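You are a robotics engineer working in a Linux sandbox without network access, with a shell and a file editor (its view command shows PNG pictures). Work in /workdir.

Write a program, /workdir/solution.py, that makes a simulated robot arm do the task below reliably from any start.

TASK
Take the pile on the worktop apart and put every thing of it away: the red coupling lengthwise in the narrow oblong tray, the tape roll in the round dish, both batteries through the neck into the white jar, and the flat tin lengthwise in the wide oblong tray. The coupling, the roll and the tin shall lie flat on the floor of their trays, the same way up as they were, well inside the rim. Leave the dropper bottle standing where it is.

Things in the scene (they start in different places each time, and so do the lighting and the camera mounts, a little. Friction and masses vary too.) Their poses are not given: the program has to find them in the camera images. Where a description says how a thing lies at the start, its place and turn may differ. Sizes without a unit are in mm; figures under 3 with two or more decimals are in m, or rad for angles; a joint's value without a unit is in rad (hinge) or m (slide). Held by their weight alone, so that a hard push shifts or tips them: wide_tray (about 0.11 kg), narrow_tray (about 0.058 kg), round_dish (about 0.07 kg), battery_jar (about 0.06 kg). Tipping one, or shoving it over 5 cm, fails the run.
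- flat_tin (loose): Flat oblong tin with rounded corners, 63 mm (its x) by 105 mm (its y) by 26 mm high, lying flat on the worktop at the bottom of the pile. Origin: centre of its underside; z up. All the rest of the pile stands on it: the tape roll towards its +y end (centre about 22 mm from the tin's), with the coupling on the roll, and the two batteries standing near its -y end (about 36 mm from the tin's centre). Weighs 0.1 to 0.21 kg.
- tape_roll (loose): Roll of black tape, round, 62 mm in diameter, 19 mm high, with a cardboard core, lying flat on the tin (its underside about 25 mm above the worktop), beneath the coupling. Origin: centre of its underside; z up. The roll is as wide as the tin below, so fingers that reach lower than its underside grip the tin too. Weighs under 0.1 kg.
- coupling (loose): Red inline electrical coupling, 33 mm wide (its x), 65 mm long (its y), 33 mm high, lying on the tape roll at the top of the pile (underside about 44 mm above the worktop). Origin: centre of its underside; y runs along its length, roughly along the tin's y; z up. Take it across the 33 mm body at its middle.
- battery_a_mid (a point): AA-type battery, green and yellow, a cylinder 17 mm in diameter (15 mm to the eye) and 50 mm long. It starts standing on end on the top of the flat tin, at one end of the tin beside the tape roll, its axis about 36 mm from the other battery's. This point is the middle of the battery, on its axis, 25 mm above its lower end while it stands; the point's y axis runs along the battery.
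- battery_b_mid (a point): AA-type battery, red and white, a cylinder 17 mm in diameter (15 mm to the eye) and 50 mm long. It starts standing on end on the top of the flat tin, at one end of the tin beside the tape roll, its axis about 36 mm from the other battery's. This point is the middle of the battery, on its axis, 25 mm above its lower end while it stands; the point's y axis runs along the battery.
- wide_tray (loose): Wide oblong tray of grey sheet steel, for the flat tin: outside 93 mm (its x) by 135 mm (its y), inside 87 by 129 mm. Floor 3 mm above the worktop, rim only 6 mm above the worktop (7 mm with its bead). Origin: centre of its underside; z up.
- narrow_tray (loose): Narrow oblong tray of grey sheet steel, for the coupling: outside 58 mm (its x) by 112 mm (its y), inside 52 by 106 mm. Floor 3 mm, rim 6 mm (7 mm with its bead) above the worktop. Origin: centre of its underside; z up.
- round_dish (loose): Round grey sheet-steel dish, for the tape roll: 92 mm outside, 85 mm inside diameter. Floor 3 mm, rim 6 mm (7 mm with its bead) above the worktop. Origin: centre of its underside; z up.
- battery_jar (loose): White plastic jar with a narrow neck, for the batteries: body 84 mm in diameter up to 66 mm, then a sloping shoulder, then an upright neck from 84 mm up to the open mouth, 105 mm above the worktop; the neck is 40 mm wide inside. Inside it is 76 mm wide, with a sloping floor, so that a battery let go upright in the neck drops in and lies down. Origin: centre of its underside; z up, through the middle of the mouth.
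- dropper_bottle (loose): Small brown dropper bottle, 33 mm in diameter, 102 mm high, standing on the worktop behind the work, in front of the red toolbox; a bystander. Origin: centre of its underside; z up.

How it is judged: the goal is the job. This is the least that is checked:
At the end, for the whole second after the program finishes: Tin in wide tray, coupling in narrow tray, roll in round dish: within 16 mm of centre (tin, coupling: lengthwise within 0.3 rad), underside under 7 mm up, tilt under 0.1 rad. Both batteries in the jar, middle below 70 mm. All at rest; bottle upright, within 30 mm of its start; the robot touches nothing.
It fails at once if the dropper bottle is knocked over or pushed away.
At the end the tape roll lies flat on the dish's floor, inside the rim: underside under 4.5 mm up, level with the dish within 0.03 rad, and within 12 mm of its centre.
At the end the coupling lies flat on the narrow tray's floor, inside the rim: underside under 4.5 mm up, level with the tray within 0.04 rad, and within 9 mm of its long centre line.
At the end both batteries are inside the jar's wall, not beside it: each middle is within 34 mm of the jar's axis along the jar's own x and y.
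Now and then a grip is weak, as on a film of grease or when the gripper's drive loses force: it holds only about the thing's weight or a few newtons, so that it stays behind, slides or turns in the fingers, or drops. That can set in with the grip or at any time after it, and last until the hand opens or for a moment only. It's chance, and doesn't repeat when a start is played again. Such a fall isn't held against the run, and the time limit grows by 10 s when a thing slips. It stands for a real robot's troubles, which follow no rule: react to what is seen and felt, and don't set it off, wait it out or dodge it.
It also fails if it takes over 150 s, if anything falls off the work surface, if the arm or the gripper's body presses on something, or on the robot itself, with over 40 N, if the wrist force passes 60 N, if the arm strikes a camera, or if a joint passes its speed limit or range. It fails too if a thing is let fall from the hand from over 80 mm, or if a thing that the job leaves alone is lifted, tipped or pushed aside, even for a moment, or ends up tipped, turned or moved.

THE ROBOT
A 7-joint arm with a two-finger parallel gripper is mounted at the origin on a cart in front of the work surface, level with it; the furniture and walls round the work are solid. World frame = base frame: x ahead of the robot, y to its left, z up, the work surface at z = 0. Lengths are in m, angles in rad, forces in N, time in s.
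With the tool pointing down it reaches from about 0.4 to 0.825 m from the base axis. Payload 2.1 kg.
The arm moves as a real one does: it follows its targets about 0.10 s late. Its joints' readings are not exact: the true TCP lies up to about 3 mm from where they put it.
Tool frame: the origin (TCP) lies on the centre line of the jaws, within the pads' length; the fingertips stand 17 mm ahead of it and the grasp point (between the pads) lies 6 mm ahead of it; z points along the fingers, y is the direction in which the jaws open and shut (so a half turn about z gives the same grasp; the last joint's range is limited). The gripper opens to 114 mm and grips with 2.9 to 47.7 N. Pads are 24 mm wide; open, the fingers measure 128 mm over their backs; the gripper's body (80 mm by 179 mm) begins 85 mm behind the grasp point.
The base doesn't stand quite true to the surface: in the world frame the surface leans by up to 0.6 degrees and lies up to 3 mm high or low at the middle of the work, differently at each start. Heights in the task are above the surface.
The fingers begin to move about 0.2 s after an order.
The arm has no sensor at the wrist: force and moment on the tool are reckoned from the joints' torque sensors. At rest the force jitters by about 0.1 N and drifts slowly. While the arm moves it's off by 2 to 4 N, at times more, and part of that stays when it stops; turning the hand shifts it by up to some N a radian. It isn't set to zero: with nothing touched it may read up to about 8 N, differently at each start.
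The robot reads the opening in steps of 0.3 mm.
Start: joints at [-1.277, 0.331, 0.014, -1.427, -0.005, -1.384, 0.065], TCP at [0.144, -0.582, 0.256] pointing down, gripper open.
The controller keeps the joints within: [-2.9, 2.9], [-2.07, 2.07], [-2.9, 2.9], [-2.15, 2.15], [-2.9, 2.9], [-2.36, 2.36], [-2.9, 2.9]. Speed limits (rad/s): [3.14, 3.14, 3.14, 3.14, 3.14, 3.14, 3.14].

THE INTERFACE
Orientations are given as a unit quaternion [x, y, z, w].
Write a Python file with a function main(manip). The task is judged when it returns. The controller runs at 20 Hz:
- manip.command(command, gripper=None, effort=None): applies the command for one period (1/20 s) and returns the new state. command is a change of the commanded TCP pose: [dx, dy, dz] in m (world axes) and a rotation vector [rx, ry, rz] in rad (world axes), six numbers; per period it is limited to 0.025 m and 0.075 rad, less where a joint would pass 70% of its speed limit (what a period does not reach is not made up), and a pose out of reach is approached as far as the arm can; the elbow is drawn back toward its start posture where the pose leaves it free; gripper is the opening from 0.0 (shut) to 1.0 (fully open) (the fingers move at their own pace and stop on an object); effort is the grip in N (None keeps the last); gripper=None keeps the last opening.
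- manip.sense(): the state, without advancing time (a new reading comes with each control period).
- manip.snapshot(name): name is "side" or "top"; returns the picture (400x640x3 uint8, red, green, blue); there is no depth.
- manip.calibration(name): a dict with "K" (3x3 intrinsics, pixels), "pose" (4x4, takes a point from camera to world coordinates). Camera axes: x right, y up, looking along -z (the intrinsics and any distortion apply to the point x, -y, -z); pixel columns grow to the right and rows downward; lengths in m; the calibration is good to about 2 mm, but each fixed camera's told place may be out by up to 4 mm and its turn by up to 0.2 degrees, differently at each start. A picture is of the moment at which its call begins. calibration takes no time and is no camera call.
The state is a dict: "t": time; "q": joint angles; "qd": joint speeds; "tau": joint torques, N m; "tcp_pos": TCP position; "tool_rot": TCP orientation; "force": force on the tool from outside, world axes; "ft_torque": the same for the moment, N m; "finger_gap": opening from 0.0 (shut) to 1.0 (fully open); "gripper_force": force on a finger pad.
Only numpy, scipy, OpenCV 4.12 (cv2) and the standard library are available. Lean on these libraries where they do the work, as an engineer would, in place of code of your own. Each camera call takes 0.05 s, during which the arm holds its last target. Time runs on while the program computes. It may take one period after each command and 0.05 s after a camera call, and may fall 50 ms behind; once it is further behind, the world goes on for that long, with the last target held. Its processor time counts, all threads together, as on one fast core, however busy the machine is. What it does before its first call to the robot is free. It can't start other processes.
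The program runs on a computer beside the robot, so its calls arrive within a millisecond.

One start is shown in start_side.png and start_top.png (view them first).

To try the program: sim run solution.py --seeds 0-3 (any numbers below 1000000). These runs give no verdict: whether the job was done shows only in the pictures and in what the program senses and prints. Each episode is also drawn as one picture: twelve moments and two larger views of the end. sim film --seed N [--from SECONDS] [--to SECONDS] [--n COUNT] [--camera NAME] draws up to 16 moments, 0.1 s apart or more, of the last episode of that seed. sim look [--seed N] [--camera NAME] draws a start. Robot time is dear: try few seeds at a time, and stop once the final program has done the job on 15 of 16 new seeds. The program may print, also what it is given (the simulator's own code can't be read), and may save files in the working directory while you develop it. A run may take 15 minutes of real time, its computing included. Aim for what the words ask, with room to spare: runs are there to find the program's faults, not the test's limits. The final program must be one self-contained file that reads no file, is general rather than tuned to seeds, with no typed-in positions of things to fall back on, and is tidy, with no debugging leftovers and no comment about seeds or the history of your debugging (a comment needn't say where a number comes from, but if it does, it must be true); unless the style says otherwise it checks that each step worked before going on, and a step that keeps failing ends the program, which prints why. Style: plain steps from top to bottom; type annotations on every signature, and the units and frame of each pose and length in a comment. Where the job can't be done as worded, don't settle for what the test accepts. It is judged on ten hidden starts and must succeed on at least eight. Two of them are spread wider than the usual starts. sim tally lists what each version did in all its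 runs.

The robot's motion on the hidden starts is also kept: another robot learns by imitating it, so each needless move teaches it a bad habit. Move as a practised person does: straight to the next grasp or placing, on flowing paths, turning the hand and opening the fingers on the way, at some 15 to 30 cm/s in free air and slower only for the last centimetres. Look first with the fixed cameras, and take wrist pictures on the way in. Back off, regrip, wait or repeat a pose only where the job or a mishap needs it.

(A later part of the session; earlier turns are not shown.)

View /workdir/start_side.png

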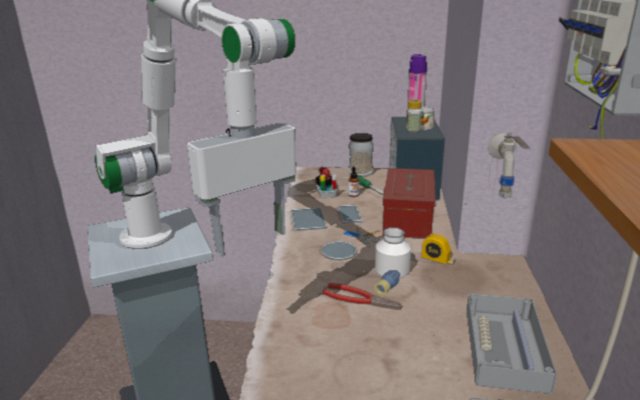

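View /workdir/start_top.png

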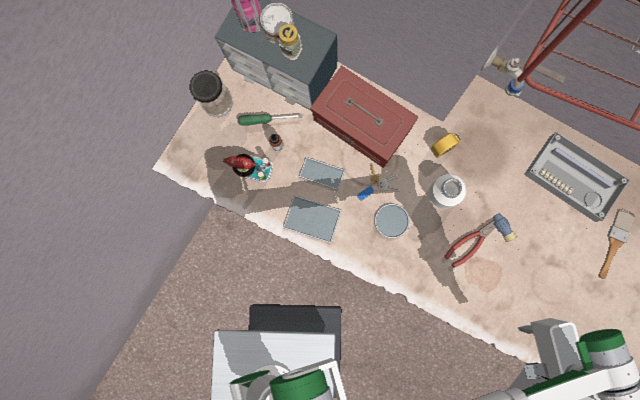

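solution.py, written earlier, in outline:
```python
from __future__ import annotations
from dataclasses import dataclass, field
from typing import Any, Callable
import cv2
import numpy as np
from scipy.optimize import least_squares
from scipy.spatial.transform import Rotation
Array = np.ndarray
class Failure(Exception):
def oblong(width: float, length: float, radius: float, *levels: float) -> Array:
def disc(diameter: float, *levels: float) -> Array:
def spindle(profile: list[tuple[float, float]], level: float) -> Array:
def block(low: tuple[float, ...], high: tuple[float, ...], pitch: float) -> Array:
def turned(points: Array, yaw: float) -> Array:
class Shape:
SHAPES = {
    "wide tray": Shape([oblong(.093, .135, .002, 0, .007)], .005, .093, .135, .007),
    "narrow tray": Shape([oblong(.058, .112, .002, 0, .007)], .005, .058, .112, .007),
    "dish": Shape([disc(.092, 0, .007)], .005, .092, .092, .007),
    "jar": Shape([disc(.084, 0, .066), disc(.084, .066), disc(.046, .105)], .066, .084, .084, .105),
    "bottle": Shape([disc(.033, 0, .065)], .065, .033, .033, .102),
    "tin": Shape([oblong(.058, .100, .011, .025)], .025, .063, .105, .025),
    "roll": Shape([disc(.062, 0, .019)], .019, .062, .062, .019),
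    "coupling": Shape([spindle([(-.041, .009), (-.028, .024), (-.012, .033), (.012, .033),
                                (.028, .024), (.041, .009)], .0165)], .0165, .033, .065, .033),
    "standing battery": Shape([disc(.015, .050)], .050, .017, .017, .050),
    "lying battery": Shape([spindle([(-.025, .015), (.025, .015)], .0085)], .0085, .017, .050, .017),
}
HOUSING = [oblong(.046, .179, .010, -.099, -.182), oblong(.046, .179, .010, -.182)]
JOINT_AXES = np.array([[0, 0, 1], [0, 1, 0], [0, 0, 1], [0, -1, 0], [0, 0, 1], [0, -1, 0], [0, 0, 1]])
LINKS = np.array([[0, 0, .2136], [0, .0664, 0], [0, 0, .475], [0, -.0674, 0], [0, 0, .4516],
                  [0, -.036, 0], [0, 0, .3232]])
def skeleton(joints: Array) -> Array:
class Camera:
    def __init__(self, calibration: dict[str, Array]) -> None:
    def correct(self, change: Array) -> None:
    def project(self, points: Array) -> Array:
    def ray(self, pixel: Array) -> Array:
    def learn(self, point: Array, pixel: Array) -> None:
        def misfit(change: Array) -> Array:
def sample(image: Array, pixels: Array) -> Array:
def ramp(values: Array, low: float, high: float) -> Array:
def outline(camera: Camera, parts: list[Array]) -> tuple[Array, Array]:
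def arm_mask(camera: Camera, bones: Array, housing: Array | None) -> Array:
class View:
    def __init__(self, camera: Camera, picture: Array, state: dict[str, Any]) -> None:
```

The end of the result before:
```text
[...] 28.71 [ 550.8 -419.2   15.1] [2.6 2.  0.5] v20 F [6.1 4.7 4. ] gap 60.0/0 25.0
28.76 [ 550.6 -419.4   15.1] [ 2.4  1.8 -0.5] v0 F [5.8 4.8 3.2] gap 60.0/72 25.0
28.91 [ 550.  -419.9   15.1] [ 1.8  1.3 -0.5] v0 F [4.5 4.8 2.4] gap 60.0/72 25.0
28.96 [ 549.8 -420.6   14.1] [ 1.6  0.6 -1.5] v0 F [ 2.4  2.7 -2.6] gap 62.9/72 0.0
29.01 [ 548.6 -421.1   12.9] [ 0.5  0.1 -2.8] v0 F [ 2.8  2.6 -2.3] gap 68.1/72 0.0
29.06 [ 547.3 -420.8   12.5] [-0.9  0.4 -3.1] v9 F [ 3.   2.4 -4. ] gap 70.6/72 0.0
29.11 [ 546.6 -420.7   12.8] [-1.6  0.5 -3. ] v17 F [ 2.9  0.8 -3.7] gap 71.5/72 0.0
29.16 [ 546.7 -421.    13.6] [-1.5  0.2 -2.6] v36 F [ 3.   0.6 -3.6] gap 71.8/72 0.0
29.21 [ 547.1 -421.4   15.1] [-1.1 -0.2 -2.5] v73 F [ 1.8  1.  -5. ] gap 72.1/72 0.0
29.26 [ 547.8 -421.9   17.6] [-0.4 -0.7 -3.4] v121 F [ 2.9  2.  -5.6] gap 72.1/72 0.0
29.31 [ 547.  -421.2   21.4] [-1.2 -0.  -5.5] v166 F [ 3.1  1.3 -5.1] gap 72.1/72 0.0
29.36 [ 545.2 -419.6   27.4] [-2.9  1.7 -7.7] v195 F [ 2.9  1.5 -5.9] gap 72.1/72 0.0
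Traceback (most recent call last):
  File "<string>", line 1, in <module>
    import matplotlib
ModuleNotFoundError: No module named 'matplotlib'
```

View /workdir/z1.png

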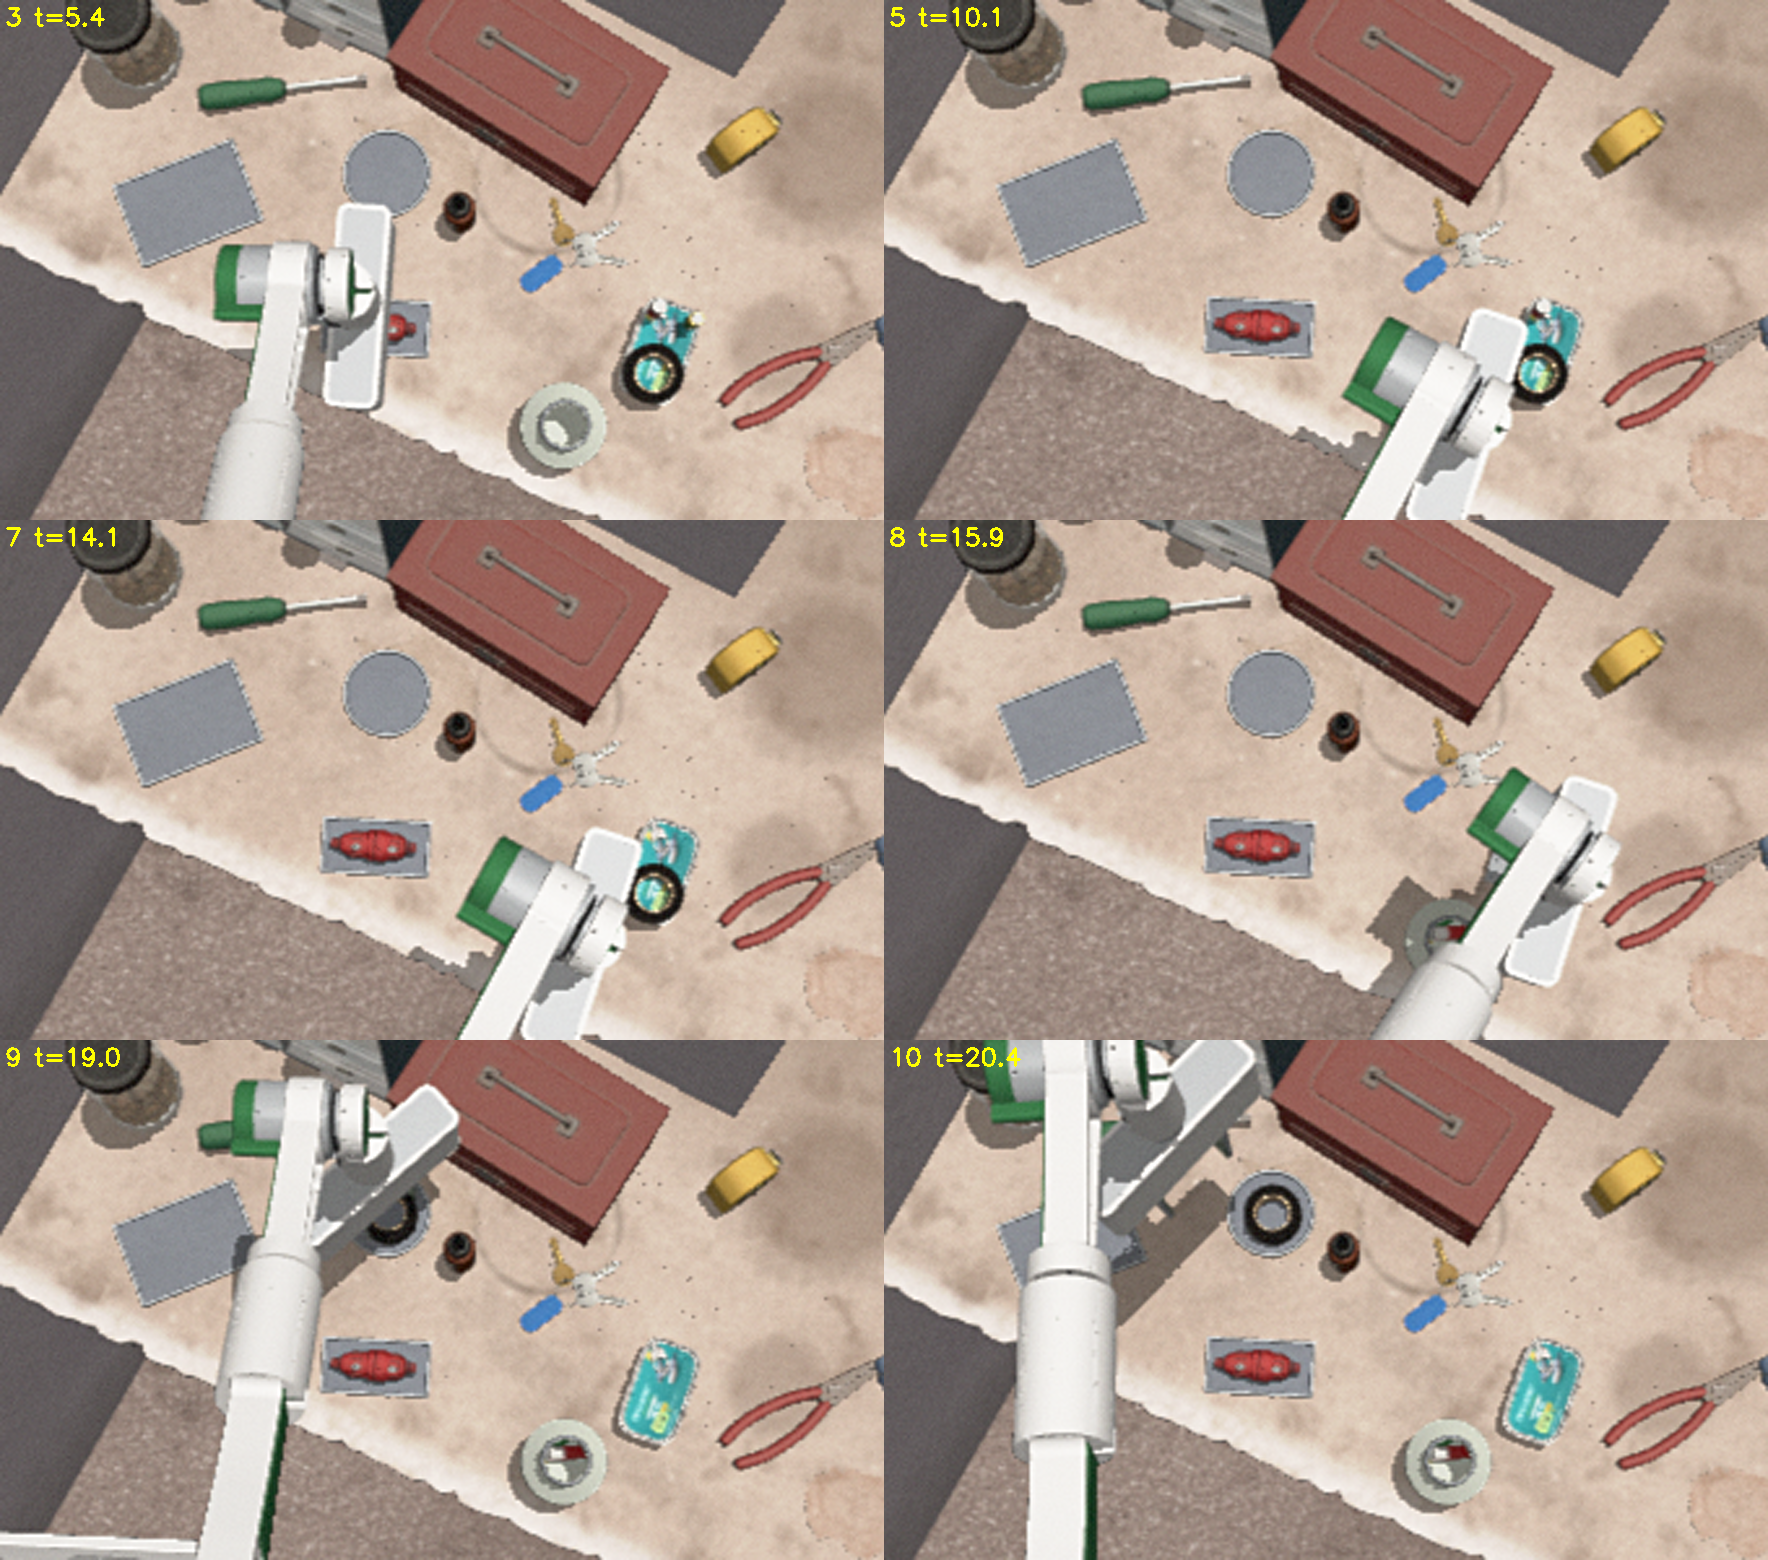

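```bash
cd /workdir; cat > an.py <<'E'
import pickle,sys,numpy as np,cv2,time
import solution as S
from solution import *
np.set_printoptions(precision=1,suppress=True,linewidth=200)
for k in sys.argv[1:]:
    d=pickle.load(open(f'data/r{k}.pkl','rb'));cams={n:Camera(d['c'][n]) for n in d['c']}
    V=[View(cams[n],p,s) for n,s,p in d['P']]
    sc=Scene(V[0],V[1])
    for v in V[2:]: sc.calibrate(v)
    for n in ("wide tray", "narrow tray", "dish","jar","coupling"): sc.pair(n)
    sc.level();print(k,'plane',sc.plane*1000,[p-sc.side.project(sc.origin(s)+[0,0,s.shape.level]) for s,p in sc.pairs])
    for n,c in cams.items():
        a=np.array(c.sightings);print(n,(a[:,3:]-c.project(a[:,:3])).T)
    print({n:sc.origin(s)*1000 for n,s in sc.spots.items()})
    for v in V[::2]:
        o=''
        for n,b in(('tin',0),('roll',.025)):
            sh=SHAPES[n];p,y,score=match(sc.evidence(v,n,b+sh.level),sh,.042*(n=='roll'),~sc.clutter[n]);sp,q=sc.refine(v,sc.spot_at(sh,p,b,y))
            o+=f'{n} {sc.origin(sp)*1000} {sp.yaw:.2f} s{score:.2f} q{q:.2f}  '
        print(o)
E
python3 an.py 334848 348142
```

```text
334848 plane [ 2.9 -0.5  5.2] [array([-0.5,  0.1]), array([ 0. , -0.1]), array([-0.2, -0.2]), array([ 0. , -0.1]), array([-0.4,  0. ])]
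top [[ 0.1 -0.2  0.3  0.  -0.1  0.1 -0.2  0.1  0.2 -0.  -0.1 -0.1]
 [ 0.   0.  -0.1 -0.4 -0.2 -0.  -0.2  0.1  0.2  0.   0.3  0.2]]
side [[ 0.3  0.2 -0.3  0.   0.1 -0.1  0.  -0.2  0.   0.1 -0.1  0. ]
 [-0.1 -0.1 -0.1 -0.1 -0.2  0.4  0.2 -0.   0.2 -0.2  0.1  0.1]]
{'coupling': array([578.9, 142.3,  48.5]), 'roll': array([584.8, 141.9,  29.5]), 'wide tray': array([ 549.4, -422.8,    1.6]), 'narrow tray': array([ 425.5, -178.3,    2.9]), 'dish': array([601.2, -76. ,   3.4]), 'jar': array([485.4, -25.7,   3.7]), 'bottle': array([659.4,  23.7,   3.9]), 'green battery': array([641.7, 121.3,  29.4]), 'red battery': array([644.1, 158.3,  29.6]), 'tin': array([606.8, 141.2,   4.5])}
tin [603.8 131.7   4.5] 2.34 s0.13 q0.38  roll [584.8 142.1  29.5] 0.00 s0.48 q0.53  
tin [ 490.8 -221.6    2.7] 0.66 s0.00 q0.33  roll [648.2  37.6  29. ] 0.00 s0.23 q0.31  
tin [ 490.4 -220.8    2.7] 0.66 s0.00 q0.32  roll [651.9  43.2  29. ] 0.00 s0.21 q0.30  
tin [597.1 139.4   4.5] 1.44 s0.21 q0.40  roll [582.2 138.4  29.5] 0.00 s0.80 q0.60  
tin [564.4 140.7   4.5] 0.77 s0.01 q0.27  roll [586.2 142.2  29.5] 0.00 s0.47 q0.71  
tin [606.4 150.7   4.6] 0.70 s0.21 q0.42  roll [648.1  37.4  29. ] 0.00 s0.21 q0.35  
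tin [560.1 144.7   4.5] 0.81 s0.05 q0.34  roll [587.8 139.   29.5] 0.00 s0.59 q0.62  
tin [605.2 148.9   4.5] 0.63 s0.21 q0.43  roll [649.3  38.3  29. ] 0.00 s0.22 q0.31  
tin [613.6 158.7   4.6] 0.68 s0.04 q0.52  roll [651.5  43.2  29. ] 0.00 s0.21 q0.28  
tin [604.9 136.8   4.5] 1.52 s0.51 q0.48  roll [ 597.9 -246.6   27.5] 0.00 s0.21 q0.35  
tin [ 491.2 -223.2    2.7] 0.67 s0.00 q0.33  roll [596.2 -79.9  28.4] 0.00 s0.75 q0.56  
tin [781.3 -98.    3.2] 1.05 s0.00 q0.35  roll [595.8 -80.4  28.4] 0.00 s0.75 q0.55  
tin [ 546.6 -420.7    1.6] 0.08 s0.52 q0.43  roll [596.8 -80.4  28.4] 0.00 s0.78 q0.54  
348142 plane [ 0.9 -1.8 -3.3] [array([0.4, 0. ]), array([-0.2,  0.2]), array([-0.2, -0.5]), array([ 1.9, -0. ])]
top [[-0.5 -0.1 -0.2  0.   0.1  0.1  0.2 -0.   0.3  0.1]
 [ 0.1  0.2 -0.1  0.1 -0.  -0.  -0.  -0.  -0.1 -0.1]]
side [[-0.2  0.1 -0.   0.2 -0.2 -0.  -0.3 -0.   0.3  0.2]
 [ 0.2  0.2 -0.1 -0.2  0.  -0.   0.  -0.2  0.   0.2]]
{'coupling': array([ 418.7, -339.4,   45.6]), 'roll': array([ 421.7, -338.9,   26.6]), 'wide tray': array([607.8, 133.9,  -0.3]), 'narrow tray': array([474. , -60.6,   0.6]), 'dish': array([635. , -74.3,   0.3]), 'jar': array([ 368.9, -248.3,    1.4]), 'bottle': array([ 586.3, -150. ,    0.7]), 'green battery': array([ 468.1, -376.9,   26.6]), 'red battery': array([ 482.1, -344. ,   26.5]), 'tin': array([ 442. , -347.1,    1.6])}
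tin [ 440.7 -344.6    1.6] 1.07 s0.19 q0.50  roll [ 421.6 -338.8   26.6] 0.00 s0.50 q0.55  
tin [ 437.8 -348.7    1.6] 1.07 s0.18 q0.54  roll [ 418.7 -342.4   26.6] 0.00 s0.31 q0.65  
tin [ 491.3 -221.5    1.1] 0.66 s0.00 q0.31  roll [ 589.5 -255.    26. ] 0.00 s0.21 q0.37  
tin [ 436.1 -350.7    1.6] 0.98 s0.27 q0.43  roll [ 419.7 -336.6   26.6] 0.00 s0.76 q0.55  
tin [777.  -96.3   0.2] 1.29 s0.01 q0.36  roll [ 595.6 -246.9   26. ] 0.00 s0.21 q0.33  
tin [ 437.7 -345.2    1.6] 0.63 s0.19 q0.46  roll [ 418.5 -336.6   26.6] 0.00 s0.36 q0.83  
tin [ 490.9 -225.7    1.1] 0.74 s0.00 q0.33  roll [ 596.9 -247.    26. ] 0.00 s0.25 q0.35  
tin [ 442.1 -340.2    1.6] 1.02 s0.22 q0.61  roll [ 418.  -336.8   26.6] 0.00 s0.39 q0.82  
tin [ 790.5 -103.3    0.2] 1.39 s0.01 q0.39  roll [ 597.6 -247.2   26. ] 0.00 s0.21 q0.34  
tin [ 444.7 -353.5    1.6] 1.21 s0.51 q0.43  roll [ 599.8 -242.8   26. ] 0.00 s0.19 q0.32  
tin [ 444.7 -353.5    1.6] 1.22 s0.51 q0.43  roll [625.8 -75.9  25.4] 0.00 s0.78 q0.53
```

```bash
cd /workdir; cat > an2.py <<'E'
import pickle,sys,numpy as np,cv2,time
from solution import *
np.set_printoptions(precision=2,suppress=True,linewidth=200)
T=[]
cases=[('334848','tin',9,0,(.605,.139),1.52),('334848','tin',12,.003,(.547,-.421),.08),('348142','tin',9,0,(.444,-.351),1.21),('334848','roll',3,.025,(.584,.14),0),('334848','roll',12,.003,(.6,-.078),0),('348142','roll',3,.025,(.42,-.338),0),('348142','roll',10,.003,(.63,-.075),0),('348142','roll',0,.025,(.42,-.338),0),('348142','coupling',0,.044,(.419,-.339),1.3),('348142','coupling',9,.003,(.474,-.06),0)]
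for k,n,i,b,p,y in cases:
    d=pickle.load(open(f'data/r{k}.pkl','rb'));cams={n:Camera(d['c'][n]) for n in d['c']}
    V=[View(cams[n],p,s) for n,s,p in d['P']]
    sc=Scene(V[0],V[1])
    for v in V[2:]: sc.calibrate(v)
    v=[v for v in V if v.camera is cams['top']][i];pic=[p for n_,s,p in d['P'] if n_=='top'][i];o=n;best=None
    for g in (-.008,-.006,-.004,-.002,0,.002):
        sh=SHAPES[n]
        parts={'tin':[oblong(.058+g,.1+g,.013,.025)],'roll':[disc(.062+g,0.002,.019)],'coupling':[spindle([(-.041, .009), (-.028, .024+g), (-.012, .033+g), (.012, .033+g),(.028, .024+g), (.041, .009)], .0165)]}[n]
        sh=Shape(parts,sh.level,sh.width,sh.length,sh.top)
        sp,q=sc.refine(v,sc.spot_at(sh,np.array(p),b,y));o+=f' | {g*1000:.0f} {(sc.origin(sp)[:2]*1000).round(1)} {sp.yaw:.2f} q{q:.2f}'
        if best is None or q>best[0]: best=(q,sp)
    print(o);sp=best[1]
    im=cv2.resize(pic,None,fx=7,fy=7,interpolation=cv2.INTER_CUBIC)
    for u in outline(sc.top,sc.parts(sp))[0]: cv2.circle(im,tuple((u*7+3).round().astype(int)),1,(255,0,255),-1)
    T.append(cv2.getRectSubPix(im,(360,360),tuple(sp.pixel*7)))
cv2.imwrite('z1.png',np.vstack([np.hstack(T[:5]),np.hstack(T[5:])])[...,::-1])
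E
python3 an2.py
```

View /workdir/z1.png

```text
tin | -8 [609.3 141.3] 1.54 q0.85 | -6 [609.3 141.3] 1.53 q0.82 | -4 [609.  142.1] 1.55 q0.66 | -2 [611.  140.8] 1.66 q0.53 | 0 [612.3 137.4] 1.54 q0.50 | 2 [613.5 136.8] 1.54 q0.46
tin | -8 [ 549.9 -423.9] 0.11 q0.85 | -6 [ 549.9 -423.9] 0.10 q0.80 | -4 [ 549.9 -423.9] 0.12 q0.61 | -2 [ 547.2 -427.1] 0.09 q0.48 | 0 [ 546.8 -428.3] 0.09 q0.46 | 2 [ 545.6 -429. ] 0.09 q0.44
tin | -8 [ 442.3 -348.9] 1.21 q0.86 | -6 [ 442.3 -349.2] 1.21 q0.79 | -4 [ 443.6 -349.2] 1.28 q0.62 | -2 [ 444.9 -349.7] 1.31 q0.49 | 0 [ 440.4 -344.6] 1.22 q0.46 | 2 [ 448.5 -346. ] 1.21 q0.42
roll | -8 [587.2 136.1] 0.00 q0.57 | -6 [585.8 139.6] 0.00 q0.75 | -4 [585.2 140.2] 0.00 q0.83 | -2 [585.1 140.1] 0.00 q0.78 | 0 [583.2 139.9] 0.00 q0.62 | 2 [582.4 139.2] 0.00 q0.55
roll | -8 [600.5 -81.5] 0.00 q0.65 | -6 [602.3 -77.5] 0.00 q0.75 | -4 [602.2 -77.9] 0.00 q0.83 | -2 [602.3 -77.5] 0.00 q0.79 | 0 [602.2 -78.1] 0.00 q0.67 | 2 [602.4 -79.3] 0.00 q0.50
roll | -8 [ 420.2 -341.3] 0.00 q0.61 | -6 [ 419.1 -339.7] 0.00 q0.79 | -4 [ 418.9 -339.8] 0.00 q0.86 | -2 [ 418.9 -339.8] 0.00 q0.74 | 0 [ 420.  -337.1] 0.00 q0.56 | 2 [ 415.3 -338.4] 0.00 q0.49
roll | -8 [632.2 -78.2] 0.00 q0.63 | -6 [630.9 -77.2] 0.00 q0.76 | -4 [630.7 -77.1] 0.00 q0.81 | -2 [630.5 -76.6] 0.00 q0.76 | 0 [629.9 -75.8] 0.00 q0.63 | 2 [630.3 -73.4] 0.00 q0.50
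roll | -8 [ 419.2 -339.2] 0.00 q0.53 | -6 [ 418.9 -339.8] 0.00 q0.65 | -4 [ 419.1 -340. ] 0.00 q0.68 | -2 [ 420.6 -340.5] 0.00 q0.61 | 0 [ 421.6 -339.3] 0.00 q0.56 | 2 [ 418.1 -343.2] 0.00 q0.49
coupling | -8 [ 419.4 -337.6] 1.36 q0.54 | -6 [ 418.2 -338.4] 1.36 q0.60 | -4 [ 417.8 -338.8] 1.36 q0.67 | -2 [ 418.1 -339.4] 1.33 q0.71 | 0 [ 418.6 -339.5] 1.32 q0.72 | 2 [ 419.8 -340.5] 1.29 q0.66
coupling | -8 [476.3 -57.3] -0.02 q0.64 | -6 [474.1 -61.2] -0.08 q0.72 | -4 [474.2 -60.8] -0.08 q0.83 | -2 [473.9 -60.8] -0.08 q0.82 | 0 [474.1 -60.6] -0.08 q0.72 | 2 [472.3 -56.6] -0.01 q0.57
```

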